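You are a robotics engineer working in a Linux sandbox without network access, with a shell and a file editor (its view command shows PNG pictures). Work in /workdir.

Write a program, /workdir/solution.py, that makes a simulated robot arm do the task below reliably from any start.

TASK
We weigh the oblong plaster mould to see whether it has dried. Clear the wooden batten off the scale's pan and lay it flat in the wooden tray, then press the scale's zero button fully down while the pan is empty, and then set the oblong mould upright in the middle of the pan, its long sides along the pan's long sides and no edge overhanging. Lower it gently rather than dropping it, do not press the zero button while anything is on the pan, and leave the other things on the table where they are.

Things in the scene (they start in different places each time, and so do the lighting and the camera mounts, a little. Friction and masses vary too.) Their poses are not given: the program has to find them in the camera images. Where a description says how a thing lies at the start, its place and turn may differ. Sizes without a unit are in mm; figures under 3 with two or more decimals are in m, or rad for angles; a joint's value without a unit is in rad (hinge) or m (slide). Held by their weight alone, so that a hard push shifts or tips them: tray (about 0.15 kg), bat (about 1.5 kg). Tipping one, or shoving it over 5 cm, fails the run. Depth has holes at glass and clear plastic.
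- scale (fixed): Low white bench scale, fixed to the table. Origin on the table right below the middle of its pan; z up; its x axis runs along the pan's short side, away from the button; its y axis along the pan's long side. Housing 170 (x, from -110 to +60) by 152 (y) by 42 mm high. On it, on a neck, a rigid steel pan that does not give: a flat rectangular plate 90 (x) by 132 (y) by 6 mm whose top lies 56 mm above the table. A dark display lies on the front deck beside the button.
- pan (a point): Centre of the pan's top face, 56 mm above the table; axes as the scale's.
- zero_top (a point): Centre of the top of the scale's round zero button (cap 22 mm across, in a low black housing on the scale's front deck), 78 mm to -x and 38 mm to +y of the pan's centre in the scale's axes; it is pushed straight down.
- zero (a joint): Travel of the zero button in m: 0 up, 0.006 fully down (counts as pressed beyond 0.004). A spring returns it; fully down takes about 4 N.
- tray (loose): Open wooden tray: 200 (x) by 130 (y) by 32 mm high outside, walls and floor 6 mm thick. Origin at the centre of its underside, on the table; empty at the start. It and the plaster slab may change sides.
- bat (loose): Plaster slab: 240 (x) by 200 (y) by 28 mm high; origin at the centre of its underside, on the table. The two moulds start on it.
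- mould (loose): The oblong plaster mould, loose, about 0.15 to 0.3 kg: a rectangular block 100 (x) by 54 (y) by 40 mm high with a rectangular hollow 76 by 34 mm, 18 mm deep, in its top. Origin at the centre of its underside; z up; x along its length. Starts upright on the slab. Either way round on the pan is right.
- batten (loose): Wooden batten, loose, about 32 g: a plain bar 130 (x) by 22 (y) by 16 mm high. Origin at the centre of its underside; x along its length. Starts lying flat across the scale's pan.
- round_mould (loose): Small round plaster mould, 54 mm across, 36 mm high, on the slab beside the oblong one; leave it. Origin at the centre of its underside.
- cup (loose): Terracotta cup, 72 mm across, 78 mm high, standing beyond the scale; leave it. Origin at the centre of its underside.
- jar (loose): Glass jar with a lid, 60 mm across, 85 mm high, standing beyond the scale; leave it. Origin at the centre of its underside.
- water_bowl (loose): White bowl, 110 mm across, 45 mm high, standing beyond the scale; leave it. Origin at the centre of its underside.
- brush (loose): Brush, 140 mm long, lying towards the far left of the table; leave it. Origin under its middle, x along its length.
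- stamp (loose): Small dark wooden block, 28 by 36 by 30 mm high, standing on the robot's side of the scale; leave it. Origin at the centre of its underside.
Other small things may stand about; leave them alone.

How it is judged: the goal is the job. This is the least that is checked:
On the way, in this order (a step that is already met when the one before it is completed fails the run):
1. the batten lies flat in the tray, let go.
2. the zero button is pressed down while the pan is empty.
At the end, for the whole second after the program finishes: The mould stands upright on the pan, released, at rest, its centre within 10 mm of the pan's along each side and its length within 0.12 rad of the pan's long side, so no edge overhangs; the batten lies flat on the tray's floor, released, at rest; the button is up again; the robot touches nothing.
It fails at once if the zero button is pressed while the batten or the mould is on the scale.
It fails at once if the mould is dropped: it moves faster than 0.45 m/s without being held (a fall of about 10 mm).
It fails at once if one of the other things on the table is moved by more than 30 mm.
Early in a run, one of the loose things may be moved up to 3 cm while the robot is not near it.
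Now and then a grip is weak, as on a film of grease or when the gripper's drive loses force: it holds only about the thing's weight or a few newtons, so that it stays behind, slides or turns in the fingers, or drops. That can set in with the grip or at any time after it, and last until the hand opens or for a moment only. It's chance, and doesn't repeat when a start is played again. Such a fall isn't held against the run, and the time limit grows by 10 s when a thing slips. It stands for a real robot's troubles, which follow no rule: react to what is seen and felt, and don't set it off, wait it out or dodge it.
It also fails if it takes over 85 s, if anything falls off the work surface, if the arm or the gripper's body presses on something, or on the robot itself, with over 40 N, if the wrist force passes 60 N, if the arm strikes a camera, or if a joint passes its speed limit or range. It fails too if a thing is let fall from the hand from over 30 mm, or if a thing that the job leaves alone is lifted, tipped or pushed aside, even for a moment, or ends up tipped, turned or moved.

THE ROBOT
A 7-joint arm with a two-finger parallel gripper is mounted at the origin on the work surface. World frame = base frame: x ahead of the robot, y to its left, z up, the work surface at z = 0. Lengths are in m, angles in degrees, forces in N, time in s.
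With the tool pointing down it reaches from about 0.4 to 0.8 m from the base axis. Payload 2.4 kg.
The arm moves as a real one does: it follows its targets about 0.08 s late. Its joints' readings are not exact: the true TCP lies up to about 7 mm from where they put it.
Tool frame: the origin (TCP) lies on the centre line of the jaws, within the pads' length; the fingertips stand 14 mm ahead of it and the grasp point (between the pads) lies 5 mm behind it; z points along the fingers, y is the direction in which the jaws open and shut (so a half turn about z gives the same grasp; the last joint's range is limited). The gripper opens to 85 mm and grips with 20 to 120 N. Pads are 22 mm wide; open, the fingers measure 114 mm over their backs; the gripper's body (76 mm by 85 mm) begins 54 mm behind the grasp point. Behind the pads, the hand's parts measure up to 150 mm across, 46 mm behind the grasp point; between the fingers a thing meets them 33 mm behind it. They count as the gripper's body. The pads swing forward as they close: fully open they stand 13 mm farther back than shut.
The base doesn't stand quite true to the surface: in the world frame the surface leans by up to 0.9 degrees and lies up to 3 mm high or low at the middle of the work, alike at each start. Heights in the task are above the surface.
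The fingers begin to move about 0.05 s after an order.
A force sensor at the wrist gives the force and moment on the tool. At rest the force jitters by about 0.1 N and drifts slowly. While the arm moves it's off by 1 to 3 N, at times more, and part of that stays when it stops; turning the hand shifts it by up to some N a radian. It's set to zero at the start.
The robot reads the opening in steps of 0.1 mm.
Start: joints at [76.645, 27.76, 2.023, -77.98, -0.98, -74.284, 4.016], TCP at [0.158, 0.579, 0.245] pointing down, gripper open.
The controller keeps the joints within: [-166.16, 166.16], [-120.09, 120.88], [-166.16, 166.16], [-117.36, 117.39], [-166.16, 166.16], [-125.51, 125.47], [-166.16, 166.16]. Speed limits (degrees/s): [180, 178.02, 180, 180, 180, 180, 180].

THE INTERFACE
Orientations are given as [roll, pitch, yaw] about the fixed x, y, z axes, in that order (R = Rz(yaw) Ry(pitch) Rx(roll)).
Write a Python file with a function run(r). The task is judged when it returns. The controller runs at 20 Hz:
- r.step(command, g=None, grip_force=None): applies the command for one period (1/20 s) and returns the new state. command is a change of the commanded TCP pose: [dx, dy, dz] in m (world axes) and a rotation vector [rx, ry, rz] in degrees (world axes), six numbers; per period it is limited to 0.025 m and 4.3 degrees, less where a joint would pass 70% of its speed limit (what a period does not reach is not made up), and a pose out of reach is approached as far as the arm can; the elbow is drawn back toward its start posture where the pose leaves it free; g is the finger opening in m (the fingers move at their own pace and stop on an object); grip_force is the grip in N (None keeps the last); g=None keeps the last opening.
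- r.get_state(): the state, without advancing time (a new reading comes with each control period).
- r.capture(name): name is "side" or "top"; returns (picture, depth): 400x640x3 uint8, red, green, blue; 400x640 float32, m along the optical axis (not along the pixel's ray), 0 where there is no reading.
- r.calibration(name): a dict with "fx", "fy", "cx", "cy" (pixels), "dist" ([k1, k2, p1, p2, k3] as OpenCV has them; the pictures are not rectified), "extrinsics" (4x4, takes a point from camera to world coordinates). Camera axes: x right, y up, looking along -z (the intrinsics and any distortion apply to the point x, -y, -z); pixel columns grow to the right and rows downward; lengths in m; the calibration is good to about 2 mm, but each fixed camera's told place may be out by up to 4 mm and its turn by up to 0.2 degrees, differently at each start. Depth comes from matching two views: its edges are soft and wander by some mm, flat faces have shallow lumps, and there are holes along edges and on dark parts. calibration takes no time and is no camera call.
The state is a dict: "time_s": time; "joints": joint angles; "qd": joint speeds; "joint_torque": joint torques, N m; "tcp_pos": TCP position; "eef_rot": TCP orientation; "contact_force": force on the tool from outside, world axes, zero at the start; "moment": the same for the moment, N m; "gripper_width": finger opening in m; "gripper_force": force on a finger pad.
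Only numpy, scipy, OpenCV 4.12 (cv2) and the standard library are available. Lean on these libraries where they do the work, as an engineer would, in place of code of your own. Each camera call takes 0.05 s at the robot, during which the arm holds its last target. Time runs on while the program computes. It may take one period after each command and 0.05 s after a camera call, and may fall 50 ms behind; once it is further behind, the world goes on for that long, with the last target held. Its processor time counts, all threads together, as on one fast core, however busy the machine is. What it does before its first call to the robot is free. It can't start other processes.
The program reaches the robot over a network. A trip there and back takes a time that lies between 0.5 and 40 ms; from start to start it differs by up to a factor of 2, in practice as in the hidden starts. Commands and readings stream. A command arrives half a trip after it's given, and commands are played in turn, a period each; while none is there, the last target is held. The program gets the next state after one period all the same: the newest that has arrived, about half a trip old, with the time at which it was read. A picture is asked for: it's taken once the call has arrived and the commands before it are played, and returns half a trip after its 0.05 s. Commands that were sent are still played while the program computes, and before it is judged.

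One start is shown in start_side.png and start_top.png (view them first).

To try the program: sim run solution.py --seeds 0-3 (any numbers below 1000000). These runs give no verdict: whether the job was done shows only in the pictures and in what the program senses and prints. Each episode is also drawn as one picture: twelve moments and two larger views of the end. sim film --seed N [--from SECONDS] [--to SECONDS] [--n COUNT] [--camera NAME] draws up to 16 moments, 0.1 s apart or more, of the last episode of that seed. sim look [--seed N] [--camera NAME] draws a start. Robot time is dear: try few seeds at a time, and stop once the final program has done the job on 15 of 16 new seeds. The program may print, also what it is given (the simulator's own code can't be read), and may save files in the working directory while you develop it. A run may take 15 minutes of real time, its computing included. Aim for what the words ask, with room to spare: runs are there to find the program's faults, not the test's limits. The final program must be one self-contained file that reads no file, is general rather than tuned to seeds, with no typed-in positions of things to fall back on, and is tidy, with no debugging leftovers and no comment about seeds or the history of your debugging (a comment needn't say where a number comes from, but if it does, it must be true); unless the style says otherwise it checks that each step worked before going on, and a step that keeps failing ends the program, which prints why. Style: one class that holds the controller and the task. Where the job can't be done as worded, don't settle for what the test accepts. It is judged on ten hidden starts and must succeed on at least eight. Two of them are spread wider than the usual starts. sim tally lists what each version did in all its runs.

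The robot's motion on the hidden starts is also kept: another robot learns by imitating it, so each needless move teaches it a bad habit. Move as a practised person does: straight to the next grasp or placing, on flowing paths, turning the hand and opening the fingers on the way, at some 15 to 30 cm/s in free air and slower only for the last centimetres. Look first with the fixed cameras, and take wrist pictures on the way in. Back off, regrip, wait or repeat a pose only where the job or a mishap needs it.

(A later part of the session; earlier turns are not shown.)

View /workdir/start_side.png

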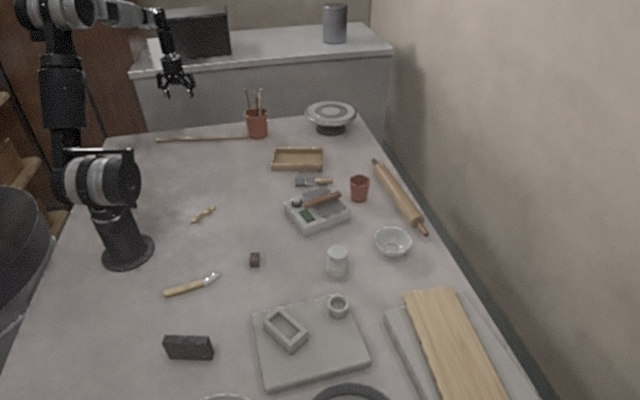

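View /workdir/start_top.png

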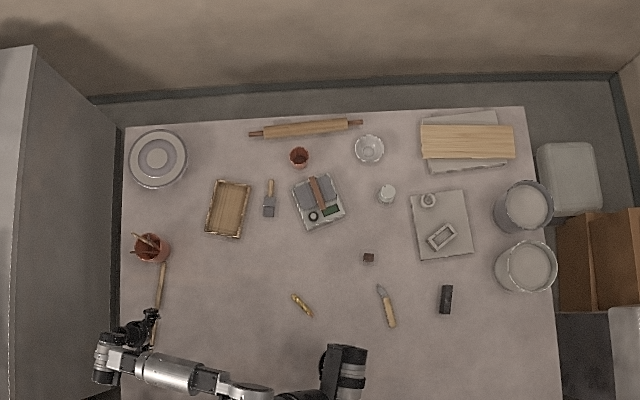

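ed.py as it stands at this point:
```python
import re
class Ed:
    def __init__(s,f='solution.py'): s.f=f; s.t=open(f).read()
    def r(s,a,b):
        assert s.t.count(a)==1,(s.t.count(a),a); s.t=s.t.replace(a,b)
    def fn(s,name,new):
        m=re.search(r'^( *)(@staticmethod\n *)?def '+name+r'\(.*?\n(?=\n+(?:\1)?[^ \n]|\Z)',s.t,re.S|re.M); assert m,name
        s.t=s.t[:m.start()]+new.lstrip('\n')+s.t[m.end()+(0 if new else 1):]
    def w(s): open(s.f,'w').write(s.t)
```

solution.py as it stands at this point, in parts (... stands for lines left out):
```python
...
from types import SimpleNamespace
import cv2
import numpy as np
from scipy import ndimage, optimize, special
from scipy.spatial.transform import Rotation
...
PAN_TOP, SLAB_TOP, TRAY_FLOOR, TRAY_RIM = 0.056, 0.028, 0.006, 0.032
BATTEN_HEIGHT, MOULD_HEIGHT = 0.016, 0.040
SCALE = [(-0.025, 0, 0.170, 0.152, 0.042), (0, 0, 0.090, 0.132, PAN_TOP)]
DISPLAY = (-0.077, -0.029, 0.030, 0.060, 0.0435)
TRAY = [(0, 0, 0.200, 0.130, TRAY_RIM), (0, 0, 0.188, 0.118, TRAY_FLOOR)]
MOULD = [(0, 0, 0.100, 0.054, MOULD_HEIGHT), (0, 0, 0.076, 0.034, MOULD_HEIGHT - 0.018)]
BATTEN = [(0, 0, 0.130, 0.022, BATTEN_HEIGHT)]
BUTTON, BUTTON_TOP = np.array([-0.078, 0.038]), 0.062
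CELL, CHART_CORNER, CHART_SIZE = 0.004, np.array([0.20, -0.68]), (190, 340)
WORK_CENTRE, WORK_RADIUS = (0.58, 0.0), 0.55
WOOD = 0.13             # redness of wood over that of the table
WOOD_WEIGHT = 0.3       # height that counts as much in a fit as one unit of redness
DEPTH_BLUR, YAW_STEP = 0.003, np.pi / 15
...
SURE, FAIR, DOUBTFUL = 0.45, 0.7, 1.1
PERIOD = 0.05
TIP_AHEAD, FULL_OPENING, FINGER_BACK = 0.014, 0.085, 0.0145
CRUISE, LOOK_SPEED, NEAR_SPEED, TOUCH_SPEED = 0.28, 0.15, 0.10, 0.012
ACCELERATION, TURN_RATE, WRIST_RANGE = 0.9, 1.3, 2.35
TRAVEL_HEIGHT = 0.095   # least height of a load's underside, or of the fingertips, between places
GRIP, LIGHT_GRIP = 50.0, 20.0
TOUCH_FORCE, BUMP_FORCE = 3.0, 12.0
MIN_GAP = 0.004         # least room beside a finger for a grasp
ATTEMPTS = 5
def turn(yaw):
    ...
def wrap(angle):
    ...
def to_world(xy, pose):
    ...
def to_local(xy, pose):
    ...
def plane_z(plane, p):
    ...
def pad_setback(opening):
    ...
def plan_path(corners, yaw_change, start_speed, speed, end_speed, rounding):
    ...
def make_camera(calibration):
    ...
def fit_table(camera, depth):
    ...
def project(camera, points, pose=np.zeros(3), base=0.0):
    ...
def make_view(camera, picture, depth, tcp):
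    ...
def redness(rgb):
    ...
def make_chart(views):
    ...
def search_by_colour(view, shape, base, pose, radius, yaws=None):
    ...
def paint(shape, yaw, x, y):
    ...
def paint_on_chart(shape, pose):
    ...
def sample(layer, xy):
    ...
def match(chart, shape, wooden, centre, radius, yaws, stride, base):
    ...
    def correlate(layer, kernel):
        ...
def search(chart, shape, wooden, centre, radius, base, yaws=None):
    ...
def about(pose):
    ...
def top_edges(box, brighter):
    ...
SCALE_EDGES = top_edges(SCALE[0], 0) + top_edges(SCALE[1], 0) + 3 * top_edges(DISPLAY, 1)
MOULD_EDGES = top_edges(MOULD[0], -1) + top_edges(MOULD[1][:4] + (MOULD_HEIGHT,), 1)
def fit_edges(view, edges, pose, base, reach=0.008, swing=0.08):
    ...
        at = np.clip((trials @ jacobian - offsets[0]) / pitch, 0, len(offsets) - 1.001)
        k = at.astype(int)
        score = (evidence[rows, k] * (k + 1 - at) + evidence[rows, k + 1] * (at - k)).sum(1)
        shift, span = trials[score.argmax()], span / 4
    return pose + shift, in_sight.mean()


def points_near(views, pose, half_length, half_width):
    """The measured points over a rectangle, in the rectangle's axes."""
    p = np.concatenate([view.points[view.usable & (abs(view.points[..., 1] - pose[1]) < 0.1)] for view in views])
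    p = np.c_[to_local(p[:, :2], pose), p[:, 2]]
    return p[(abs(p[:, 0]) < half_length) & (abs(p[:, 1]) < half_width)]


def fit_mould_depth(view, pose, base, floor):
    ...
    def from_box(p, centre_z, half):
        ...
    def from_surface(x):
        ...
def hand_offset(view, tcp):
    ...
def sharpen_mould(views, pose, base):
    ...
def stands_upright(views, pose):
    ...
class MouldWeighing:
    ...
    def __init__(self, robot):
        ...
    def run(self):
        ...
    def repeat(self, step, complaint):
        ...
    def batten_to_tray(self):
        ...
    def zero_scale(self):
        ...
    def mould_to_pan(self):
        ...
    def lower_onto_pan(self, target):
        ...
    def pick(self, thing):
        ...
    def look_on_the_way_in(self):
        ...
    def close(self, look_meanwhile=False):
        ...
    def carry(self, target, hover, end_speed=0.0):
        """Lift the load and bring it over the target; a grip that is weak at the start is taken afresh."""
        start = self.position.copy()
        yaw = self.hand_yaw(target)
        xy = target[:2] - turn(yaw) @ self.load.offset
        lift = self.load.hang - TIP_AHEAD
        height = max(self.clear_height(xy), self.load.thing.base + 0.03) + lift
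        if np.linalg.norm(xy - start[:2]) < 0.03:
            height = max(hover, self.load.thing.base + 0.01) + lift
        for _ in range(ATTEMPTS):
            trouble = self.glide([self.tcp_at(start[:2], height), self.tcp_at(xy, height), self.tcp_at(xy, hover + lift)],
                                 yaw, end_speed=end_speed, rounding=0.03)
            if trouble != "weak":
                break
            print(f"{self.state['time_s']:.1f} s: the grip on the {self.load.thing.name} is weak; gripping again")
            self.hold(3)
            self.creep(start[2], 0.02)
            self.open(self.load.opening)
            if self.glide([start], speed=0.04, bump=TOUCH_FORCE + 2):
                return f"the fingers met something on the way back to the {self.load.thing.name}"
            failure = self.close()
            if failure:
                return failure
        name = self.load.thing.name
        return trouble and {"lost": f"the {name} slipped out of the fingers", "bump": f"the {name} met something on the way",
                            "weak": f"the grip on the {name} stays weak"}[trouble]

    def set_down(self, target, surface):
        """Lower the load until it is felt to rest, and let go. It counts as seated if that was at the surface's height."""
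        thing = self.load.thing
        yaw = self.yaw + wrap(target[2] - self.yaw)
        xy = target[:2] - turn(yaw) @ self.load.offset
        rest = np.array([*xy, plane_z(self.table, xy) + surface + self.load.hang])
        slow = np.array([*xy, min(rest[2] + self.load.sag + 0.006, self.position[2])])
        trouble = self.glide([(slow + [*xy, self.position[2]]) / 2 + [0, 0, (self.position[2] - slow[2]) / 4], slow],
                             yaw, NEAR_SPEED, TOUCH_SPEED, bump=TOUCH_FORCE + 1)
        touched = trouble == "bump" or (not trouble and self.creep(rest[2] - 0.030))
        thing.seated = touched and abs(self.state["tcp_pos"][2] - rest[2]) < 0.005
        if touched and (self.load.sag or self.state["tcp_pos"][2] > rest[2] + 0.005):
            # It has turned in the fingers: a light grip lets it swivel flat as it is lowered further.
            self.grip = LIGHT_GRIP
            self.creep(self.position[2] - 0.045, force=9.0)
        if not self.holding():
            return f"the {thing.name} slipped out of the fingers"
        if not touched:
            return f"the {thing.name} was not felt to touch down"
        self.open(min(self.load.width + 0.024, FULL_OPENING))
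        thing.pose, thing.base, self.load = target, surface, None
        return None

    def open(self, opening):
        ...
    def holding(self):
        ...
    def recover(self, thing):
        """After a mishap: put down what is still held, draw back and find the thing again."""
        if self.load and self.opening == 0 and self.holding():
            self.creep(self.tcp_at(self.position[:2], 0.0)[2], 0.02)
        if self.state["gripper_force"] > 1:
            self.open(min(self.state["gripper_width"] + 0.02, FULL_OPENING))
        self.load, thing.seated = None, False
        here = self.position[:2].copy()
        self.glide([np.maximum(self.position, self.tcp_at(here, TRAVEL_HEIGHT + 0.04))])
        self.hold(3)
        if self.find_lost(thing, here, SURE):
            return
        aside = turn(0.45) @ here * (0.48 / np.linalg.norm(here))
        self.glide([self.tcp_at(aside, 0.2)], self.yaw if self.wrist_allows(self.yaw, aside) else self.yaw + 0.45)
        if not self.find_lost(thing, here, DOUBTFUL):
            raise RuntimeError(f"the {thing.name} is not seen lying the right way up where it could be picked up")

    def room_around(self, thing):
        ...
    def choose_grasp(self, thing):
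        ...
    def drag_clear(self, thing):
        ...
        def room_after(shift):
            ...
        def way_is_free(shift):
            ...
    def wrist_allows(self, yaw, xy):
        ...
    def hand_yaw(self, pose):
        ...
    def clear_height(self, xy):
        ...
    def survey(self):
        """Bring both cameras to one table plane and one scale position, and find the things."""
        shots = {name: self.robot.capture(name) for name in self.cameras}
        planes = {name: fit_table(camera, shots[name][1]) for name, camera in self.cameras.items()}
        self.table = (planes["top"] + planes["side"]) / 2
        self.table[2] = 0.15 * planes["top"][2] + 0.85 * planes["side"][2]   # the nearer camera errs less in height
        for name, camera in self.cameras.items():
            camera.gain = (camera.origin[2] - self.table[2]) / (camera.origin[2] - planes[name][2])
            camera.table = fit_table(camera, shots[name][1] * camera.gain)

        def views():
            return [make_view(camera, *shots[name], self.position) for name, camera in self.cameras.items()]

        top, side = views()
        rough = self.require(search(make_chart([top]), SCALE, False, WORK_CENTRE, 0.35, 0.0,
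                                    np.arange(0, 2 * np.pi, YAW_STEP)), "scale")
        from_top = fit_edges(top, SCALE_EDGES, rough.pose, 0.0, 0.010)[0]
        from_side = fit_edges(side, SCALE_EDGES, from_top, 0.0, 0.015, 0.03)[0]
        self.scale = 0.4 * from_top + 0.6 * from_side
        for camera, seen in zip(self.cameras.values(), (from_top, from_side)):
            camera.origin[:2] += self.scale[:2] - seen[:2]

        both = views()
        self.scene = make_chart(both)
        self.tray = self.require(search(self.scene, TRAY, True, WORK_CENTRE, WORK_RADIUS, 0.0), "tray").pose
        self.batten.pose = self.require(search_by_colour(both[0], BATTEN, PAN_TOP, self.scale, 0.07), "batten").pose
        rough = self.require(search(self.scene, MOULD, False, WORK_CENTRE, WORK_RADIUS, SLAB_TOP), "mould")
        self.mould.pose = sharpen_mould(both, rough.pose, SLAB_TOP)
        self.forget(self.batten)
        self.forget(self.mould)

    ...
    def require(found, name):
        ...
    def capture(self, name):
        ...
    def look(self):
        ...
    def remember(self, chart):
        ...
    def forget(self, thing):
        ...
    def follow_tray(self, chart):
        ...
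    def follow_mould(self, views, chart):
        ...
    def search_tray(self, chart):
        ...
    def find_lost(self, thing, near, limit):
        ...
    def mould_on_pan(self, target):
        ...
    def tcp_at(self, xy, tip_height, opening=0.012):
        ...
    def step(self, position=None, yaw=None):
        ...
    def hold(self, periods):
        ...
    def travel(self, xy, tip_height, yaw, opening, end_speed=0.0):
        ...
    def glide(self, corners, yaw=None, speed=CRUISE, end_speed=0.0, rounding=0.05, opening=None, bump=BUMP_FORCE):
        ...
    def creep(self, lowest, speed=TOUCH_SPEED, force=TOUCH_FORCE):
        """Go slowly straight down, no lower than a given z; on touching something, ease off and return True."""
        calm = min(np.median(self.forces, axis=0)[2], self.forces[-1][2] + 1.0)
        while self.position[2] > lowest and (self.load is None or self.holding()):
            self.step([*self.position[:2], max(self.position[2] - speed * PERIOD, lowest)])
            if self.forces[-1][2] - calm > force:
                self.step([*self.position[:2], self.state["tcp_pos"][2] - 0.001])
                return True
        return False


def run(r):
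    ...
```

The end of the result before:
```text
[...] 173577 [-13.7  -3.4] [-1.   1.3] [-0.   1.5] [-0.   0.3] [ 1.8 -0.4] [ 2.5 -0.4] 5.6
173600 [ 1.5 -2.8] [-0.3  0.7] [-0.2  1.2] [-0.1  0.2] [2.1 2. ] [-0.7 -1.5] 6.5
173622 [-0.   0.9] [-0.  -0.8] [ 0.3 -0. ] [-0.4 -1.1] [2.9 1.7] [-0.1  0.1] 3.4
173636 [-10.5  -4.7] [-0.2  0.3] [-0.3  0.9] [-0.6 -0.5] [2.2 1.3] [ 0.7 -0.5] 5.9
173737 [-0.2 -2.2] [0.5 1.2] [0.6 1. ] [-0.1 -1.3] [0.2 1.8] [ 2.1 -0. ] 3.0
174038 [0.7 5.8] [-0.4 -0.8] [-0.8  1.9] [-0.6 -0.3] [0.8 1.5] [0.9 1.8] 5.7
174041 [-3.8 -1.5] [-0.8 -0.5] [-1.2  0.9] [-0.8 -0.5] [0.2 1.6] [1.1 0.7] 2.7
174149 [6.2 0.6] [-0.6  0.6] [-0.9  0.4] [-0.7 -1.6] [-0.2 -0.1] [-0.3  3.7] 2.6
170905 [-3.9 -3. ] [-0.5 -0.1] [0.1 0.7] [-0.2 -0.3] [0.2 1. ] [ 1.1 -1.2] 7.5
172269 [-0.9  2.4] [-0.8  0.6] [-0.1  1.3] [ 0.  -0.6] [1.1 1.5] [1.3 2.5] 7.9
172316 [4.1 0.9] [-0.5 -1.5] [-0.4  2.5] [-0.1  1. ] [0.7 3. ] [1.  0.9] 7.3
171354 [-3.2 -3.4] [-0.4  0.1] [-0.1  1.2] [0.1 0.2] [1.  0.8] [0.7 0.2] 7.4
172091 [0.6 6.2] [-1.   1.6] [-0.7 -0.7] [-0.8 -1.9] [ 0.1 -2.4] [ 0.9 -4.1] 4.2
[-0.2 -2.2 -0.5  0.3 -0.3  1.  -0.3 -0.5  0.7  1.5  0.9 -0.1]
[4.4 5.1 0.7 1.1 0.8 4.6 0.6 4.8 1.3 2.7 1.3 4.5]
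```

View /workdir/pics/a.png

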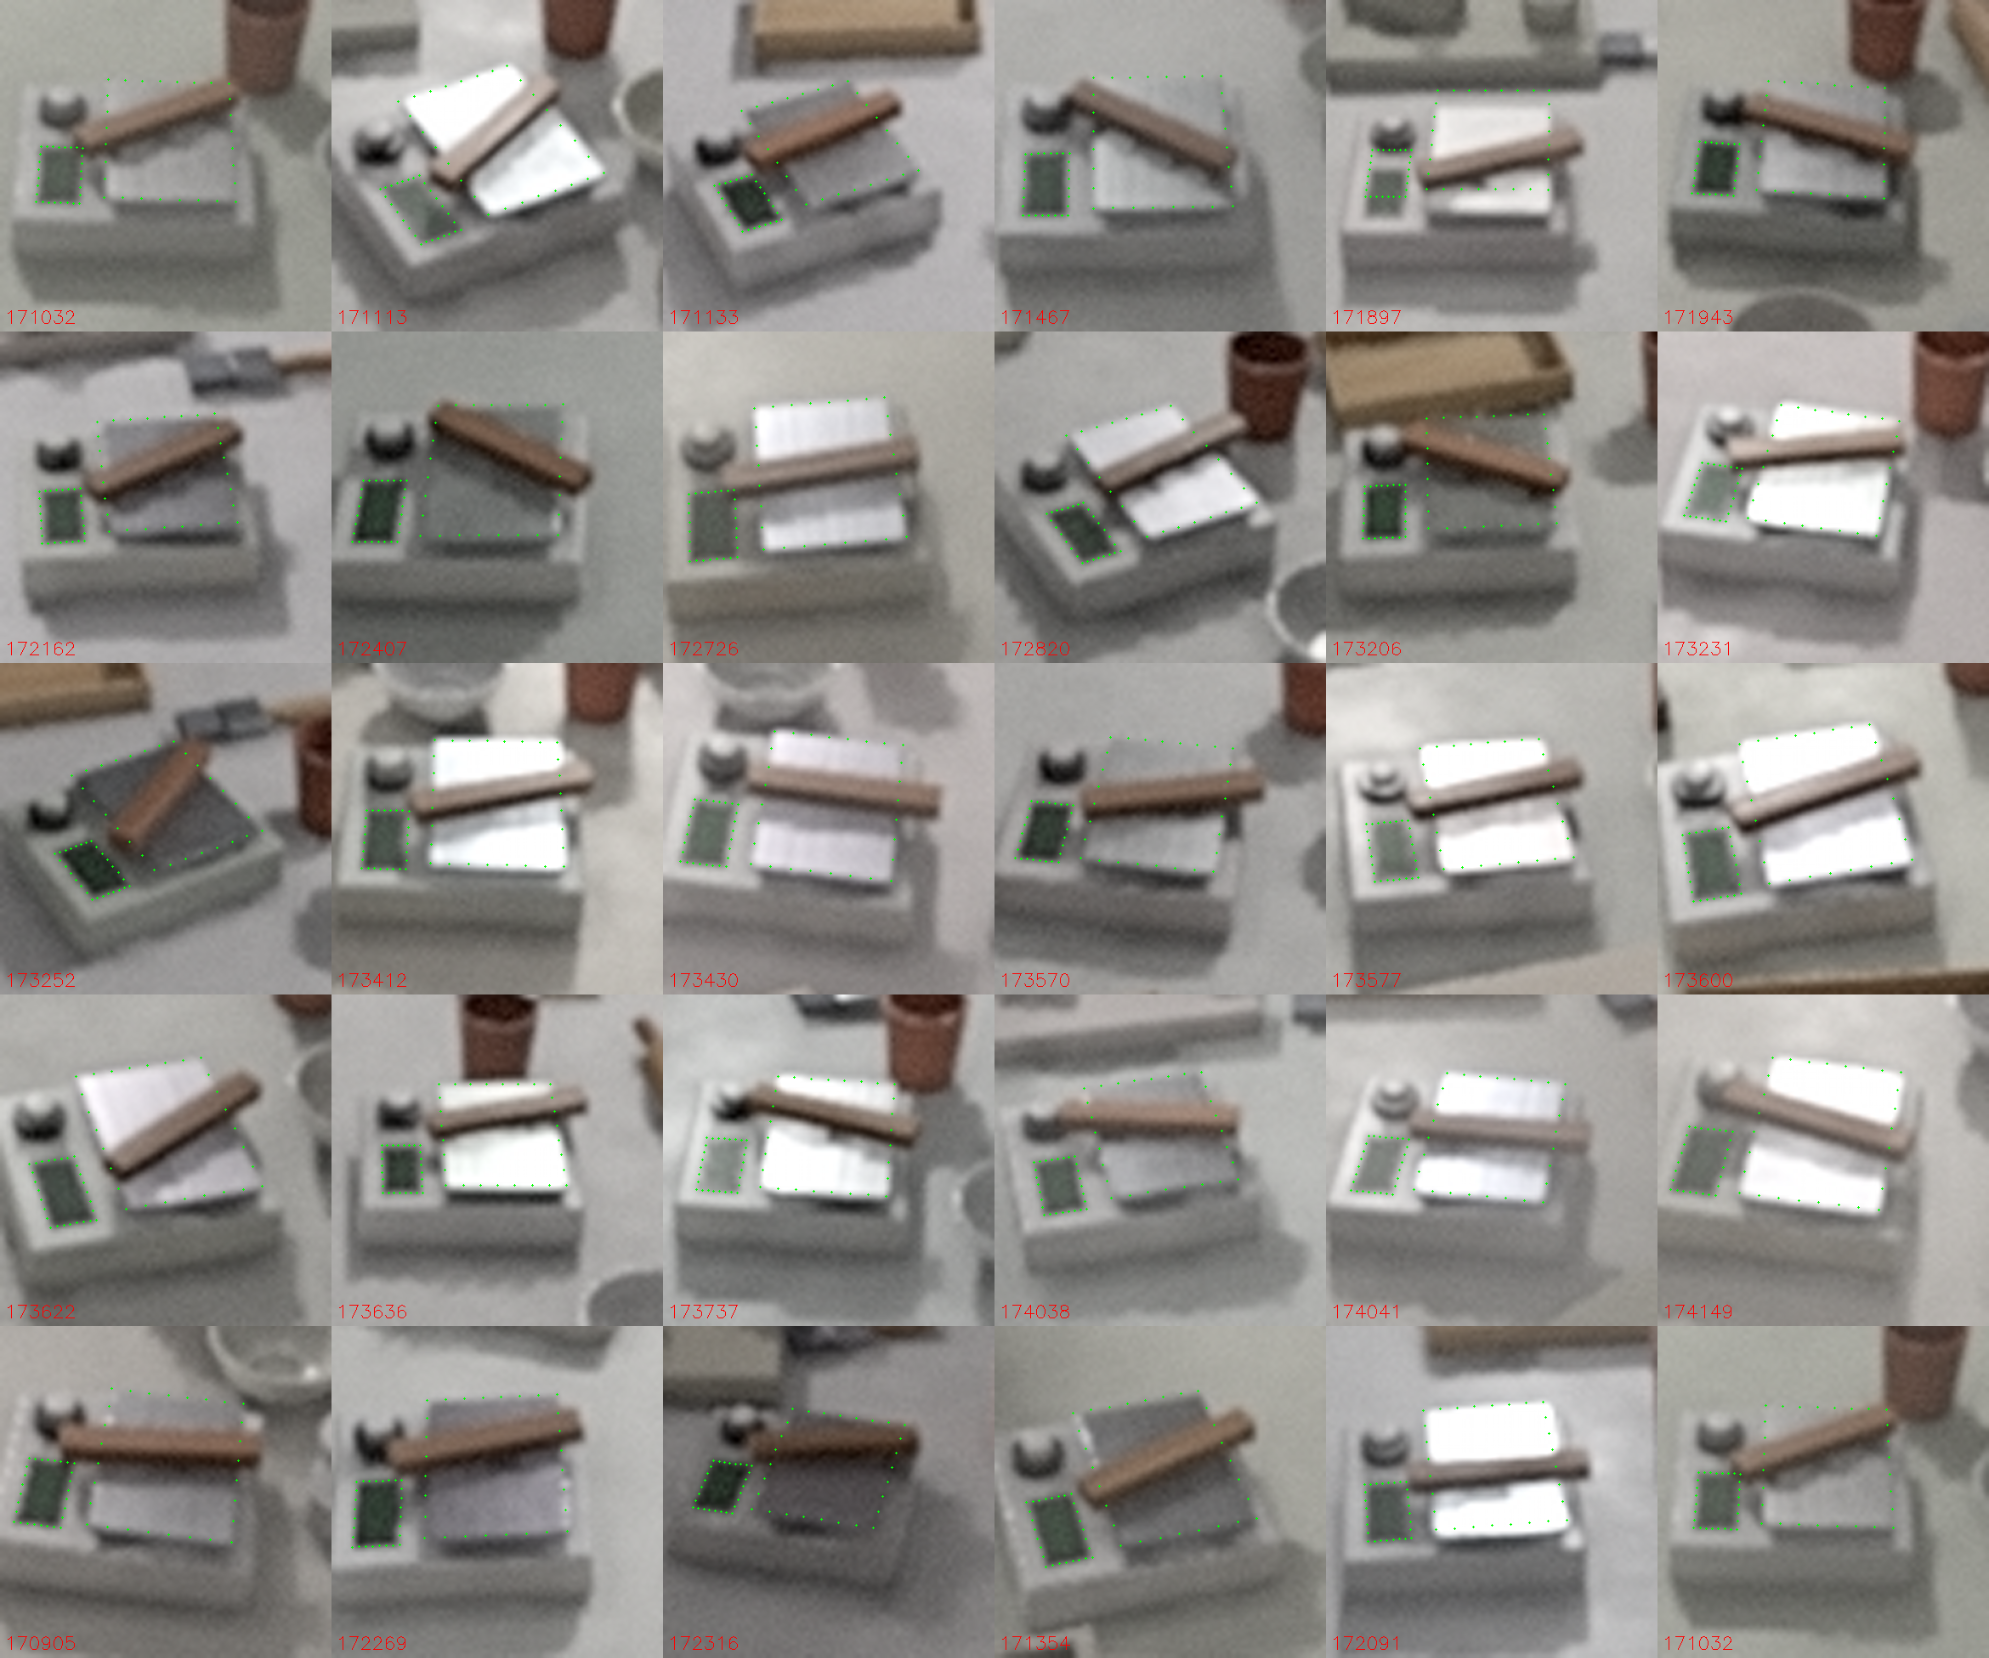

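```bash
cd /workdir; python3 - <<'E'
from ed import Ed
e=Ed()
e.r("def points_near(",'''def fit_scale(view, pose):
    """Centre a rough pose of the scale on its green display, which glare does not hide, and then on its edges."""
    around = np.moveaxis(np.mgrid[-0.027:0.028:0.002, -0.046:0.047:0.002], 0, -1)
    patch = np.dstack([around + DISPLAY[:2], np.full(around.shape[:2], DISPLAY[4])])
    for _ in range(5):
        pixels = np.float32(project(view.camera, patch, pose)[0]).reshape(around.shape)
        green = cv2.GaussianBlur(cv2.remap(view.picture, pixels, None, cv2.INTER_LINEAR) @ [-0.5, 1, -0.5], (0, 0), 1.5)
        low, high = np.percentile(green, [30, 88])
        weight = np.clip((green - low) / (high - low) - 0.25, 0, 0.5)
        pose = np.array([*to_world(np.tensordot(weight, around) / weight.sum(), pose), pose[2]])
    return fit_edges(view, SCALE_EDGES, pose, 0.0, 0.003, 0.03)[0]


def points_near(''')
e.r("fit_edges(top, SCALE_EDGES, rough.pose, 0.0, 0.010)[0]","fit_scale(top, fit_edges(top, SCALE_EDGES, rough.pose, 0.0, 0.010)[0])")
e.r("fit_edges(side, SCALE_EDGES, from_top, 0.0, 0.015, 0.03)[0]","fit_scale(side, from_top)")
e.r("self.creep(self.position[2] - 0.045, force=9.0)","self.hold(3)\n            self.creep(rest[2] - 0.004, force=22.0)")
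e.r("        calm = min(np.median(self.forces, axis=0)[2], self.forces[-1][2] + 1.0)\n","        calm = min(np.median(self.forces, axis=0)[2], self.forces[-1][2] + 1.0, TOUCH_FORCE)\n")
e.w()
E
python3 t18.py | tail -n 31 | cut -c1-110; sed -n '/^class/,$p' solution.py
```

```text
171032 [ 2.2 -2.4] [-0.8  0.1] [-0.6  1.1] [-0.  -0.1] [1.8 1.9] [0.7 0.2] 4.7
171113 [-4.8 -4.3] [-1.7 -1.1] [0.1 0.7] [-1.6 -1.9] [3.8 1.3] [ 1.5 -1.4] 5.0
171133 [ 1.7 -1.2] [-2.1 -0.9] [0.8 1.8] [0.3 0.3] [2.3 4.1] [ 1.8 -0.8] 6.3
171467 [-2.9 -0.9] [ 0.  -0.3] [-0.5  1.3] [-0.7  0.2] [-0.2  1.4] [-0.2 -0.4] 5.6
171897 [ 1.5 -7. ] [-0.8  0. ] [0.2 1.3] [-0.  -0.4] [-0.1  0.6] [0.6 1.2] 5.1
171943 [-7.8 -7.8] [-0.1  1. ] [0.3 1.8] [-0.4 -0.5] [0.4 0.8] [0.2 2.2] 5.7
172162 [ 3.3 -8.6] [-1.   0.6] [0.1 1.5] [-0.1 -0.9] [2.  2.8] [ 0.1 -0.1] 5.6
172407 [-2.7 -3.6] [-0.5  1.4] [-0.8  0.4] [-1.  -0.5] [-1.1 -0.6] [ 1.8 -2.4] 7.5
172726 [ 0.  -1.5] [-1.8 -2. ] [-1.6 -0.1] [-0.2 -0.2] [-0.1  1.2] [-0.4  4.4] 2.7
172820 [-0.9 -2.4] [-0.5  0.8] [0.1 1.6] [-0.4 -0.1] [2.2 2.4] [ 2.1 -0.4] 4.4
173206 [4.5 3.3] [-0.1  1.5] [-0.4  0.7] [-0.5 -0.5] [1.1 0.2] [ 1.  -3.2] 9.2
173231 [-4.9 -3.7] [-1.1 -1.3] [-0.5  2.1] [-0.1  0.8] [-0.4  3.1] [-0.1  3.1] 6.4
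173252 [ 5.1 -9.3] [-2.4  2.8] [-0.8  2.1] [-0.8  2.1] [-1.   3.5] [ 1.8 -0. ] 4.7
173412 [0.4 0.8] [-0.1  0.8] [-1.4  0.9] [-1.  -0.5] [-0.2  1.7] [-0.4  1.6] 4.5
173430 [-0.8 -5.6] [-0.   0.4] [-0.6  0.7] [-0.5 -1.6] [0.  0.4] [ 0.4 -3.2] 6.4
173570 [-0.7 -6.8] [0. 0.] [1.  0.7] [ 0.7 -0.3] [0.8 0.6] [ 2.4 -1.3] 6.5
173577 [-13.1  -3.4] [-0.4  1.2] [-0.1  1.4] [-0.1  0.3] [ 1.8 -0.6] [ 1.6 -0.4] 5.6
173600 [ 1.7 -1.5] [-0.3  1.5] [-0.4  0.7] [-0.3 -0.3] [2.1 1.1] [-1.  -2.9] 6.5
173622 [0.4 0.9] [ 0.  -0.9] [0. 0.] [-0.6 -1. ] [2.6 1.7] [-0.4  0.2] 3.4
173636 [-10.3  -5.4] [-0.1  0.4] [-0.3  1.6] [-0.6  0.2] [2.1 2.2] [0.5 0.2] 5.9
173737 [-0.4 -2.1] [0.2 1.3] [0.6 0.9] [-0.1 -1.4] [0.1 1.6] [ 2.3 -0.3] 3.0
174038 [1.3 7.1] [ 0.1 -0.1] [-1.   1.3] [-0.8 -0.7] [0.8 0.5] [0.2 0.8] 5.7
174041 [-3.7 -1.4] [-0.9  0.2] [-1.3  1.4] [-0.8  0.1] [0.2 1.6] [1.  0.6] 2.7
174149 [ 7.  -0.9] [-0.3 -0.9] [-1.5  0.3] [-1.1 -1. ] [-0.8  0.5] [-0.7  6.3] 2.6
170905 [-3.3 -2.2] [0. 0.] [-0. -0.] [-0.4 -1. ] [-0.   0.2] [ 0.3 -2.2] 7.5
172269 [-0.6  2.6] [-1.   0.8] [-0.7  1.4] [-0.9 -0.5] [0.5 1.2] [1.1 2.3] 7.9
172316 [4.6 2.6] [ 0.  -0.5] [-0.5  1.9] [-0.1  0.4] [1.  1.8] [ 0.5 -0.7] 7.3
171354 [-2.8 -3.5] [ 0.1 -0.1] [0. 1.] [0.2 0. ] [0.9 0.8] [0.2 0.4] 7.4
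172091 [1.1 2.1] [-0.8 -0.3] [-1.   1.5] [-1.1  0.3] [-0.4  1.1] [ 0.3 -0.1] 4.2
[-0.4 -2.2 -0.3  0.1 -0.4  1.3 -0.4 -0.3  0.5  1.2  0.5 -0.1]
[4.4 3.7 0.7 1.  0.7 0.6 0.5 0.8 1.2 1.1 0.9 2.1]
class MouldWeighing:
    """The controller and the task. A step that keeps failing raises RuntimeError with the reason."""

    def __init__(self, robot):
        self.robot = robot
        self.state = robot.get_state()
        self.cameras = {name: make_camera(robot.calibration(name)) for name in ("top", "side")}
        self.position = np.array(self.state["tcp_pos"], float)
        self.attitude = Rotation.from_euler("xyz", self.state["eef_rot"], degrees=True)
        self.yaw = np.radians(self.state["eef_rot"][2])
        self.speed, self.opening, self.grip = 0.0, FULL_OPENING, GRIP
        self.forces = [np.array(self.state["contact_force"])]
        self.table = self.scale = self.tray = self.scene = self.load = None
        self.batten = SimpleNamespace(name="batten", shape=BATTEN, wooden=True, pose=None, seated=False,
                                      base=PAN_TOP, opening=0.056, tip_height=0.0025)
        self.mould = SimpleNamespace(name="mould", shape=MOULD, wooden=False, pose=None, seated=False,
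                                     base=SLAB_TOP, opening=FULL_OPENING, tip_height=0.011)

    # ------------------------------------------------------------ the task

    def run(self):
        self.survey()
        self.repeat(self.batten_to_tray, "the batten could not be laid in the tray")
        self.repeat(self.zero_scale, "the zero button could not be pressed")
        self.repeat(self.mould_to_pan, "the mould could not be set in the middle of the pan")

    def repeat(self, step, complaint):
        for _ in range(ATTEMPTS):
            trouble = step()
            if not trouble:
                return
            print(f"{self.state['time_s']:.1f} s: {trouble}")
        raise RuntimeError(f"{complaint}: {trouble}")

    def batten_to_tray(self):
        """Like the other steps this returns None, or what went wrong."""
        trouble = (self.pick(self.batten) or self.carry(self.tray, TRAY_RIM + 0.015, NEAR_SPEED)
                   or self.set_down(self.tray, TRAY_FLOOR))
        if trouble or not self.batten.seated:
            self.recover(self.batten)
        if not self.batten.seated:
            return trouble or "the batten does not lie flat in the tray"
        # From over the tray the arm hides neither the slab nor the pan.
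        views, chart = self.look()
        self.follow_mould(views, chart)
        self.remember(chart)
        if (search_by_colour(views[0], BATTEN, PAN_TOP, self.scale, 0.05).misfit < SURE
                or np.linalg.norm(self.mould.pose[:2] - self.scale[:2]) < 0.1):
            raise RuntimeError("the pan is not empty, so the zero button must not be pressed")
        return None

    def zero_scale(self):
        button = to_world(BUTTON, self.scale)
        yaw = self.yaw + wrap(self.mould.pose[2] - self.yaw) / 2
        self.travel(button, BUTTON_TOP + 0.022, yaw if self.wrist_allows(yaw, button) else self.yaw, 0.0, NEAR_SPEED)
        self.glide([self.tcp_at(button, BUTTON_TOP + 0.010)], speed=NEAR_SPEED, end_speed=0.02)
        trace, hit_stop = [], False
        while not hit_stop and self.position[2] > self.tcp_at(button, BUTTON_TOP - 0.020)[2]:
            push = self.forces[-1][2] - np.median([force for _, force in trace[:5]] or [self.forces[-1][2]])
            hit_stop = push > 6.0
            if not hit_stop:
                self.step(self.position - [0, 0, PERIOD * (TOUCH_SPEED if push > 1.0 else 0.02)])
                trace.append((self.state["tcp_pos"][2], self.forces[-1][2]))
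        # A pressed button shows as a soft spring over its whole stroke just above the hard stop.
        height, force = np.array(trace).T
        height -= height[-1]
        spring, free = force[(height > 0.003) & (height < 0.0047)], force[(height > 0.007) & (height < 0.012)]
        if hit_stop and len(spring) and len(free) and 0.8 < np.median(spring) - np.median(free) < 5.0:
            self.step(self.position + [0, 0, 0.002])
            return None
        self.glide([self.tcp_at(button, BUTTON_TOP + 0.030)])
        return "the button's stroke was not felt"

    def mould_to_pan(self):
        target = self.scale + [0, 0, np.pi / 2]
        trouble = self.pick(self.mould) or self.carry(target, PAN_TOP + 0.030) or self.lower_onto_pan(target)
        if trouble:
            self.recover(self.mould)
        else:
            self.glide([self.tcp_at(self.position[:2], PAN_TOP + MOULD_HEIGHT + 0.035)])
            self.mould.seated = self.follow_mould(*self.look())
            if not self.mould.seated:
                self.recover(self.mould)
        return None if self.mould_on_pan(target) else trouble or "the mould does not stand in the middle of the pan"

    def lower_onto_pan(self, target):
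        """Measure where the mould sits in the hand, in the same camera as the pan, and set it down by that."""
        self.hold(2)
        view = self.capture("side")
        tcp = np.array(self.state["tcp_pos"])
        hand = np.array([tcp[0], tcp[1], self.yaw])
        base = tcp[2] - plane_z(self.table, tcp) - self.load.hang
        fit = fit_mould_depth(view, np.array([*to_world(self.load.offset, hand), self.yaw]), base, PAN_TOP)
        if fit:
            pose, seen_base, tilt = fit
            self.load.offset = to_local(pose[:2], hand)
            across, shift = hand_offset(view, tcp)
            if shift is not None:
                # The jaws centre the mould, so the hand's outline tells its place between them as well.
                lengthwise, sideways = across @ turn(self.yaw)
                miss = (shift - lengthwise * self.load.offset[0]) / sideways - self.load.offset[1]
                self.load.offset[1] += 0.6 * miss if abs(miss) < 0.008 else 0.0
            self.load.hang += base - seen_base if abs(base - seen_base) > 0.004 else 0.0
            self.load.sag = 0.05 * abs(np.sin(tilt)) if abs(tilt) > 0.18 else 0.0
        return self.set_down(target, PAN_TOP)

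    # ------------------------------------------------------------ handling

    def pick(self, thing):
        """Come down over a thing and close the fingers on it."""
        if thing is self.batten:
            self.look_on_the_way_in()
        xy, opening, gap = self.choose_grasp(thing)
        if gap < MIN_GAP:
            return self.drag_clear(thing)
        speed = NEAR_SPEED if gap > 0.011 else 0.025
        width, top, tips = thing.shape[0][3], thing.base + thing.shape[0][4], thing.base + thing.tip_height
        if thing is self.mould:
            self.travel(xy, top + 0.005, self.hand_yaw(thing.pose), opening, speed)
            blocked = self.glide([self.tcp_at(xy, tips, width)], speed=speed, bump=TOUCH_FORCE + 2)
        else:
            # The pads swing forward as they close, so feel for the support with them open and then rise by as much.
            self.travel(xy, top + 0.015, self.hand_yaw(thing.pose), opening, speed)
            blocked = self.glide([self.tcp_at(xy, tips + 0.005, opening)], speed=speed, end_speed=0.015, bump=TOUCH_FORCE + 2)
            touched = blocked or self.creep(self.tcp_at(xy, tips, opening)[2], 0.015)
            self.step(self.position + [0, 0, pad_setback(opening) - pad_setback(width) + (0.002 if touched else 0)])
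        if blocked:
            return f"the fingers met something on the way to the {thing.name}"
        self.load = SimpleNamespace(thing=thing, opening=opening, sag=0.0, width=0.0,
                                    offset=to_local(thing.pose[:2], np.array([*xy, self.yaw])) * [1, 0],
                                    hang=self.position[2] - plane_z(self.table, xy) - thing.base)
        return self.close(look_meanwhile=thing is self.batten)

    def look_on_the_way_in(self):
        """On a long way to the batten, check its place just before the arm hides it from above."""
        batten = self.batten
        back = self.position[:2] - batten.pose[:2]
        if np.linalg.norm(back) < 0.3:
            return
        station = batten.pose[:2] + 0.14 * back / np.linalg.norm(back)
        if self.glide([self.tcp_at(station, self.clear_height(batten.pose[:2]) + 0.03)], self.hand_yaw(batten.pose),
                      end_speed=LOOK_SPEED, opening=batten.opening):
            raise RuntimeError("the hand met something on its way")
        found = search_by_colour(self.capture("top"), BATTEN, batten.base, batten.pose, 0.04, about(batten.pose))
        if found.misfit < FAIR:
            batten.pose = found.pose

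    def close(self, look_meanwhile=False):
        self.opening, self.grip = 0.0, LIGHT_GRIP
        self.step()
        if look_meanwhile:
            _, chart = self.look()
            self.follow_tray(chart)
            self.remember(chart)
        for _ in range(20):
            width = self.state["gripper_width"]
            self.step()
            if abs(self.state["gripper_width"] - width) < 0.0003 and (self.state["gripper_force"] > 2 or width < 0.002):
                break
        self.grip = GRIP
        self.hold(2)
        self.load.width = self.state["gripper_width"]
        _, _, _, width, height = self.load.thing.shape[0]
        if not (height if self.load.thing is self.batten else width) - 0.004 < self.load.width < width + 0.003:
            return f"the fingers did not close on the {self.load.thing.name}"
        if self.load.width < width - 0.004:
            print("The batten has rolled onto its narrow side and can only be laid down that way.")
        return None

    def carry(self, target, hover, end_speed=0.0):
        """Lift the load and bring it over the target; a grip that is weak at the start is taken afresh."""
        start = self.position.copy()
        yaw = self.hand_yaw(target)
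        xy = target[:2] - turn(yaw) @ self.load.offset
        lift = self.load.hang - TIP_AHEAD
        height = max(self.clear_height(xy), self.load.thing.base + 0.03) + lift
        if np.linalg.norm(xy - start[:2]) < 0.03:
            height = max(hover, self.load.thing.base + 0.01) + lift
        for _ in range(ATTEMPTS):
            trouble = self.glide([self.tcp_at(start[:2], height), self.tcp_at(xy, height), self.tcp_at(xy, hover + lift)],
                                 yaw, end_speed=end_speed, rounding=0.03)
            if trouble != "weak":
                break
            print(f"{self.state['time_s']:.1f} s: the grip on the {self.load.thing.name} is weak; gripping again")
            self.hold(3)
            self.creep(start[2], 0.02)
            self.open(self.load.opening)
            if self.glide([start], speed=0.04, bump=TOUCH_FORCE + 2):
                return f"the fingers met something on the way back to the {self.load.thing.name}"
            failure = self.close()
            if failure:
                return failure
        name = self.load.thing.name
        return trouble and {"lost": f"the {name} slipped out of the fingers", "bump": f"the {name} met something on the way",
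                            "weak": f"the grip on the {name} stays weak"}[trouble]

    def set_down(self, target, surface):
        """Lower the load until it is felt to rest, and let go. It counts as seated if that was at the surface's height."""
        thing = self.load.thing
        yaw = self.yaw + wrap(target[2] - self.yaw)
        xy = target[:2] - turn(yaw) @ self.load.offset
        rest = np.array([*xy, plane_z(self.table, xy) + surface + self.load.hang])
        slow = np.array([*xy, min(rest[2] + self.load.sag + 0.006, self.position[2])])
        trouble = self.glide([(slow + [*xy, self.position[2]]) / 2 + [0, 0, (self.position[2] - slow[2]) / 4], slow],
                             yaw, NEAR_SPEED, TOUCH_SPEED, bump=TOUCH_FORCE + 1)
        touched = trouble == "bump" or (not trouble and self.creep(rest[2] - 0.030))
        thing.seated = touched and abs(self.state["tcp_pos"][2] - rest[2]) < 0.005
        if touched and (self.load.sag or self.state["tcp_pos"][2] > rest[2] + 0.005):
            # It has turned in the fingers: a light grip lets it swivel flat as it is lowered further.
            self.grip = LIGHT_GRIP
            self.hold(3)
            self.creep(rest[2] - 0.004, force=22.0)
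        if not self.holding():
            return f"the {thing.name} slipped out of the fingers"
        if not touched:
            return f"the {thing.name} was not felt to touch down"
        self.open(min(self.load.width + 0.024, FULL_OPENING))
        thing.pose, thing.base, self.load = target, surface, None
        return None

    def open(self, opening):
        self.opening = opening
        for _ in range(15):
            self.step()
            if self.state["gripper_width"] > opening - 0.008 and self.state["gripper_force"] < 1:
< truncated lines 257-294 >
..., _ = thing.shape[0]
        room = self.room_around(thing)
        choices = []
        for along in length * np.array([0, 0.1, -0.1, 0.2, -0.2]):
            for opening in thing.opening - np.arange(0, 0.021, 0.005):
                fingers = [(along + a, side * (opening / 2 + b))
                           for a in (-0.011, 0, 0.011) for b in (0, FINGER_BACK) for side in (-1, 1)]
                gap = min(sample(room, to_world(fingers, thing.pose)).min(), (opening - width) / 2)
                choices.append((gap - 0.12 * abs(along), to_world([along, 0], thing.pose), opening, gap))
        return max(choices, key=lambda choice: choice[0])[1:]

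    def drag_clear(self, thing):
        """Draw a thing that has fallen against something away from it, under the shut fingertips."""
        _, _, length, width, height = thing.shape[0]
        room = self.room_around(thing)

        def room_after(shift):
            ends = [(-length / 2, 0), (length / 2, 0)]
            fingers = [(0, side * (thing.opening / 2 + FINGER_BACK)) for side in (-1, 1)]
            return sample(room, to_world(ends + fingers, thing.pose) + shift).min()

        def way_is_free(shift):
            return sample(room, np.linspace(thing.pose[:2], thing.pose[:2] + shift, 20)).min() > 0.3 * width

        for distance in (0.04, 0.08, 0.13):
            shifts = [distance * turn(thing.pose[2] + k * np.pi / 8)[:, 0] for k in range(16)]
            shifts = [shift for shift in shifts if room_after(shift) > 2 * MIN_GAP and way_is_free(shift)]
            if shifts:
                break
        else:
            raise RuntimeError(f"the {thing.name} lies where the fingers cannot get at it")
        shift, periods = max(shifts, key=room_after), int(distance / (0.05 * PERIOD))
        spots = to_world([(a * length, b * 0.008) for a in (0, -0.2, 0.2) for b in (0, -1, 1)], thing.pose)
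        spot = spots[np.argmax(np.minimum(sample(room, spots), 0.025))]
        self.travel(spot, thing.base + height + 0.025, self.hand_yaw(thing.pose), 0.0)
        touched = self.creep(self.tcp_at(spot, thing.base + 0.006)[2], 0.02)
        if not touched or self.position[2] > self.tcp_at(spot, thing.base + height + 0.007)[2]:
            return f"the fingertips did not come down on the {thing.name}"
        calm = min(force[2] for force in self.forces)
        for _ in range(periods):
            lift = np.clip(3e-5 * (self.forces[-1][2] - calm - 6.0), -0.0002, 0.001)
            self.step(self.position + [*shift / periods, lift])
            if np.linalg.norm(self.forces[-1]) > 2 * BUMP_FORCE:
                break
        return f"the {thing.name} had to be drawn clear to make room for the fingers"

    def wrist_allows(self, yaw, xy):
        return abs(yaw - np.arctan2(xy[1], xy[0])) < WRIST_RANGE

    def hand_yaw(self, pose):
        """The nearest turn of the hand that lines it up with a pose and that the last joint can reach."""
        options = pose[2] + np.pi * np.arange(-4, 4)
        return min((yaw for yaw in options if self.wrist_allows(yaw, pose)), key=lambda yaw: abs(yaw - self.yaw))

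    def clear_height(self, xy):
        """A height at which the way from here to xy is free."""
        way = np.linspace(self.position[:2], xy, 60)
        relief = cv2.dilate(cv2.blur(self.scene.height, (3, 3)), cv2.getStructuringElement(cv2.MORPH_ELLIPSE, (33, 33)))
        return max(TRAVEL_HEIGHT, sample(relief, way).max() + 0.02)

    # ------------------------------------------------------------ seeing

    def survey(self):
        """Bring both cameras to one table plane and one scale position, and find the things."""
        shots = {name: self.robot.capture(name) for name in self.cameras}
        planes = {name: fit_table(camera, shots[name][1]) for name, camera in self.cameras.items()}
        self.table = (planes["top"] + planes["side"]) / 2
        self.table[2] = 0.15 * planes["top"][2] + 0.85 * planes["side"][2]   # the nearer camera errs less in height
        for name, camera in self.cameras.items():
            camera.gain = (camera.origin[2] - self.table[2]) / (camera.origin[2] - planes[name][2])
            camera.table = fit_table(camera, shots[name][1] * camera.gain)

        def views():
            return [make_view(camera, *shots[name], self.position) for name, camera in self.cameras.items()]

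        top, side = views()
        rough = self.require(search(make_chart([top]), SCALE, False, WORK_CENTRE, 0.35, 0.0,
                                    np.arange(0, 2 * np.pi, YAW_STEP)), "scale")
        from_top = fit_scale(top, fit_edges(top, SCALE_EDGES, rough.pose, 0.0, 0.010)[0])
        from_side = fit_scale(side, from_top)
        self.scale = 0.4 * from_top + 0.6 * from_side
        for camera, seen in zip(self.cameras.values(), (from_top, from_side)):
            camera.origin[:2] += self.scale[:2] - seen[:2]

        both = views()
        self.scene = make_chart(both)
        self.tray = self.require(search(self.scene, TRAY, True, WORK_CENTRE, WORK_RADIUS, 0.0), "tray").pose
        self.batten.pose = self.require(search_by_colour(both[0], BATTEN, PAN_TOP, self.scale, 0.07), "batten").pose
        rough = self.require(search(self.scene, MOULD, False, WORK_CENTRE, WORK_RADIUS, SLAB_TOP), "mould")
        self.mould.pose = sharpen_mould(both, rough.pose, SLAB_TOP)
        self.forget(self.batten)
        self.forget(self.mould)

    @staticmethod
    def require(found, name):
        if found.misfit > DOUBTFUL:
            raise RuntimeError(f"the {name} cannot be seen")
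        return found

    def capture(self, name):
        picture, depth = self.robot.capture(name)
        self.state, self.speed = self.robot.get_state(), self.speed / 2
        return make_view(self.cameras[name], picture, depth, np.array(self.state["tcp_pos"]))

    def look(self):
        views = [self.capture(name) for name in self.cameras]
        return views, make_chart(views)

    def remember(self, chart):
        """Take what is well seen now into the chart of the scene, except around the hand."""
        fresh = (chart.seen > 0.9) & (paint_on_chart([(0, 0, 0.2, 0.2, 0)], [*self.position[:2], 0])[1] > 0)
        self.scene.height[fresh], self.scene.wood[fresh] = chart.height[fresh], chart.wood[fresh]
        self.forget(self.mould)

    def forget(self, thing):
        """Keep a thing that is to be moved out of the chart of the scene."""
        covered = paint_on_chart(thing.shape, thing.pose)[1] < 0.012
        self.scene.height[covered] = np.minimum(self.scene.height[covered], thing.base)
        self.scene.wood[covered] = 0

    def follow_tray(self, chart):
        """Measure the tray's pose anew, leaving out the scale that may stand next to it."""
        apart = paint_on_chart(SCALE, self.scale)[1] > 0.012
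        low = SimpleNamespace(height=np.minimum(chart.height, TRAY_RIM), wood=chart.wood, seen=chart.seen * apart)
        found = search(low, TRAY, True, self.tray, 0.04, 0.0, about(self.tray))
        if found.misfit < DOUBTFUL:
            self.tray = found.pose

    def follow_mould(self, views, chart):
        """Measure the mould's pose anew near where it should be; tells whether it was seen."""
        mould = self.mould
        level = SimpleNamespace(height=np.maximum(chart.height, mould.base - 0.005), wood=chart.wood, seen=chart.seen)
        found = search(level, MOULD, False, mould.pose, 0.04, mould.base, about(mould.pose))
        if found.misfit < FAIR:
            mould.pose = sharpen_mould(views, found.pose, mould.base)
        return found.misfit < FAIR

    def search_tray(self, chart):
        """The best fit of the batten to what stands above the empty tray, its base, and whether it lies flat inside."""
        relief, outside = paint_on_chart(TRAY, self.tray)
        middle = (outside < -0.022) & (chart.seen > 0.5)
        height = chart.height + (TRAY_FLOOR - np.percentile(chart.height[middle], 35) if middle.any() else 0)
        above = np.clip(height - relief - 0.010 * (abs(outside + 0.003) < 0.010), 0, BATTEN_HEIGHT) * (outside < 0.012)
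        found = search(SimpleNamespace(height=np.float32(above), wood=chart.wood, seen=chart.seen), BATTEN, False,
                       self.tray, 0.08, 0.0)
        spine = to_world(np.linspace((-0.055, 0), (0.055, 0), 21), found.pose)
        tops = sample(height, spine)
        within = (abs(to_local(spine, self.tray)) < [0.090, 0.055]).all()
        flat = within and max(np.median(tops[:6]), np.median(tops[-6:])) < TRAY_FLOOR + BATTEN_HEIGHT + 0.006
        return found, TRAY_FLOOR if flat else max(np.median(tops) - BATTEN_HEIGHT, TRAY_FLOOR), flat

    def find_lost(self, thing, near, limit):
        """Look for a thing in what has been added to the remembered scene; tells whether it was found."""
        views, chart = self.look()
        _, _, length, width, height = thing.shape[0]
        # Only the outline is fitted, as the thing may lean on something.
        outline = [(0, 0, length, width, BATTEN_HEIGHT)]
        added = SimpleNamespace(height=np.clip(chart.height - self.scene.height - (height - BATTEN_HEIGHT) / 2, 0, BATTEN_HEIGHT),
                                wood=chart.wood - self.scene.wood, seen=chart.seen)
        found = min((search(added, outline, thing.wooden, centre, radius, 0.0)
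                     for centre, radius in ((near, 0.25), (thing.pose, 0.04))), key=lambda fit: fit.misfit)
        if thing is self.batten:
            self.follow_tray(chart)
            in_tray, base, flat = self.search_tray(chart)
            # On the tray's wood only the noisy depth shows the batten, so such a fit has to be the clearly better one.
            if in_tray.misfit + 0.2 < min(found.misfit, limit):
                thing.pose, thing.base, thing.seated = in_tray.pose, base, flat and in_tray.misfit < SURE
                return True
        points = points_near(views, found.pose, 0.45 * length, 0.45 * width)
        if found.misfit > limit or len(points) < 30:
            return False
        base = max(np.percentile(points[:, 2], 80) - height, 0.0)
        level = min((0.0, SLAB_TOP, PAN_TOP), key=lambda level: abs(base - level))
        thing.pose, thing.base = found.pose, level if abs(base - level) < 0.008 else base
        if thing is self.mould:
            thing.pose = sharpen_mould(views, found.pose, thing.base)
            thing.seated = thing.base == PAN_TOP and self.follow_mould(views, chart)
            return stands_upright(views, thing.pose)
        return True

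    def mould_on_pan(self, target):
        return (self.mould.seated and abs(to_local(self.mould.pose[:2], target)).max() < 0.007
                and abs(wrap(self.mould.pose[2] - target[2])) < 0.095)

    # ------------------------------------------------------------ moving

    def tcp_at(self, xy, tip_height, opening=0.012):
        """The TCP position that puts the fingertips at this height over the table."""
        return np.array([xy[0], xy[1], plane_z(self.table, xy) + tip_height + TIP_AHEAD - pad_setback(opening)])

    def step(self, position=None, yaw=None):
        position = self.position if position is None else np.array(position, float)
        self.yaw = self.yaw if yaw is None else yaw
        attitude = Rotation.from_euler("xyz", [np.pi, 0, self.yaw])
        command = [*(position - self.position), *(attitude * self.attitude.inv()).as_rotvec(degrees=True)]
        self.state = self.robot.step(command, self.opening, self.grip)
        self.speed = np.linalg.norm(position - self.position) / PERIOD
        self.position, self.attitude = position, attitude
        self.forces = self.forces[-5:] + [np.array(self.state["contact_force"])]

    def hold(self, periods):
        for _ in range(periods):
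            self.step()

    def travel(self, xy, tip_height, yaw, opening, end_speed=0.0):
        """Take the empty hand over to xy in one arc, turning it and setting the fingers on the way."""
        corners = [self.tcp_at(xy, tip_height)]
        if np.linalg.norm(xy - self.position[:2]) > 0.04:
            height = max(self.clear_height(xy) + 0.015, tip_height + 0.04)
            corners = [np.maximum(self.position, self.tcp_at(self.position[:2], height)), self.tcp_at(xy, height)] + corners
        else:
            corners.insert(0, self.tcp_at(xy, tip_height + 0.015))
        if self.glide(corners, yaw, end_speed=end_speed, opening=opening):
            raise RuntimeError("the hand met something on its way")

    def glide(self, corners, yaw=None, speed=CRUISE, end_speed=0.0, rounding=0.05, opening=None, bump=BUMP_FORCE):
        """Follow a smooth path. Ends early with "bump", "lost" or "weak" when the hand feels trouble."""
        start, start_yaw = self.position, self.yaw
        change = 0.0 if yaw is None else yaw - start_yaw
        calm = self.forces[-1] if np.linalg.norm(self.forces[-1]) < 6 else np.zeros(3)
        for position, share in plan_path([start, *corners], change, self.speed, speed, end_speed, rounding):
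            if opening is not None and share > 0.01:
                self.opening = opening
            stride = position - self.position
            self.step(position, start_yaw + share * change)
            force = np.linalg.norm(self.forces[-1] - calm)
            leaving = stride[2] > 0 and position[2] - start[2] < 0.015
            if force > bump and not leaving:
                self.step(np.array(self.state["tcp_pos"]) if stride[2] < 0 else self.position - 2 * stride)
                return "bump"
            if self.load and self.opening == 0 and not self.holding():
                self.opening = self.load.opening
                for part in (0.75, 0.5, 0.25):
                    self.step(self.position + part * stride * [1, 1, 0])
                return "lost"
            just_lifted = 0 < position[2] - start[2] < 0.025 and np.linalg.norm(position[:2] - start[:2]) < 0.002
            if self.load and self.opening == 0 and just_lifted and self.state["gripper_force"] < 0.3 * self.grip:
                return "weak"
        return None

    def creep(self, lowest, speed=TOUCH_SPEED, force=TOUCH_FORCE):
        """Go slowly straight down, no lower than a given z; on touching something, ease off and return True."""
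        calm = min(np.median(self.forces, axis=0)[2], self.forces[-1][2] + 1.0, TOUCH_FORCE)
        while self.position[2] > lowest and (self.load is None or self.holding()):
            self.step([*self.position[:2], max(self.position[2] - speed * PERIOD, lowest)])
            if self.forces[-1][2] - calm > force:
                self.step([*self.position[:2], self.state["tcp_pos"][2] - 0.001])
                return True
        return False


def run(r):
    try:
        MouldWeighing(r).run()
        print("Done: the batten is in the tray, the scale was zeroed and the mould stands on the pan.")
    except RuntimeError as reason:
        print(f"Stopped: {reason}")
```

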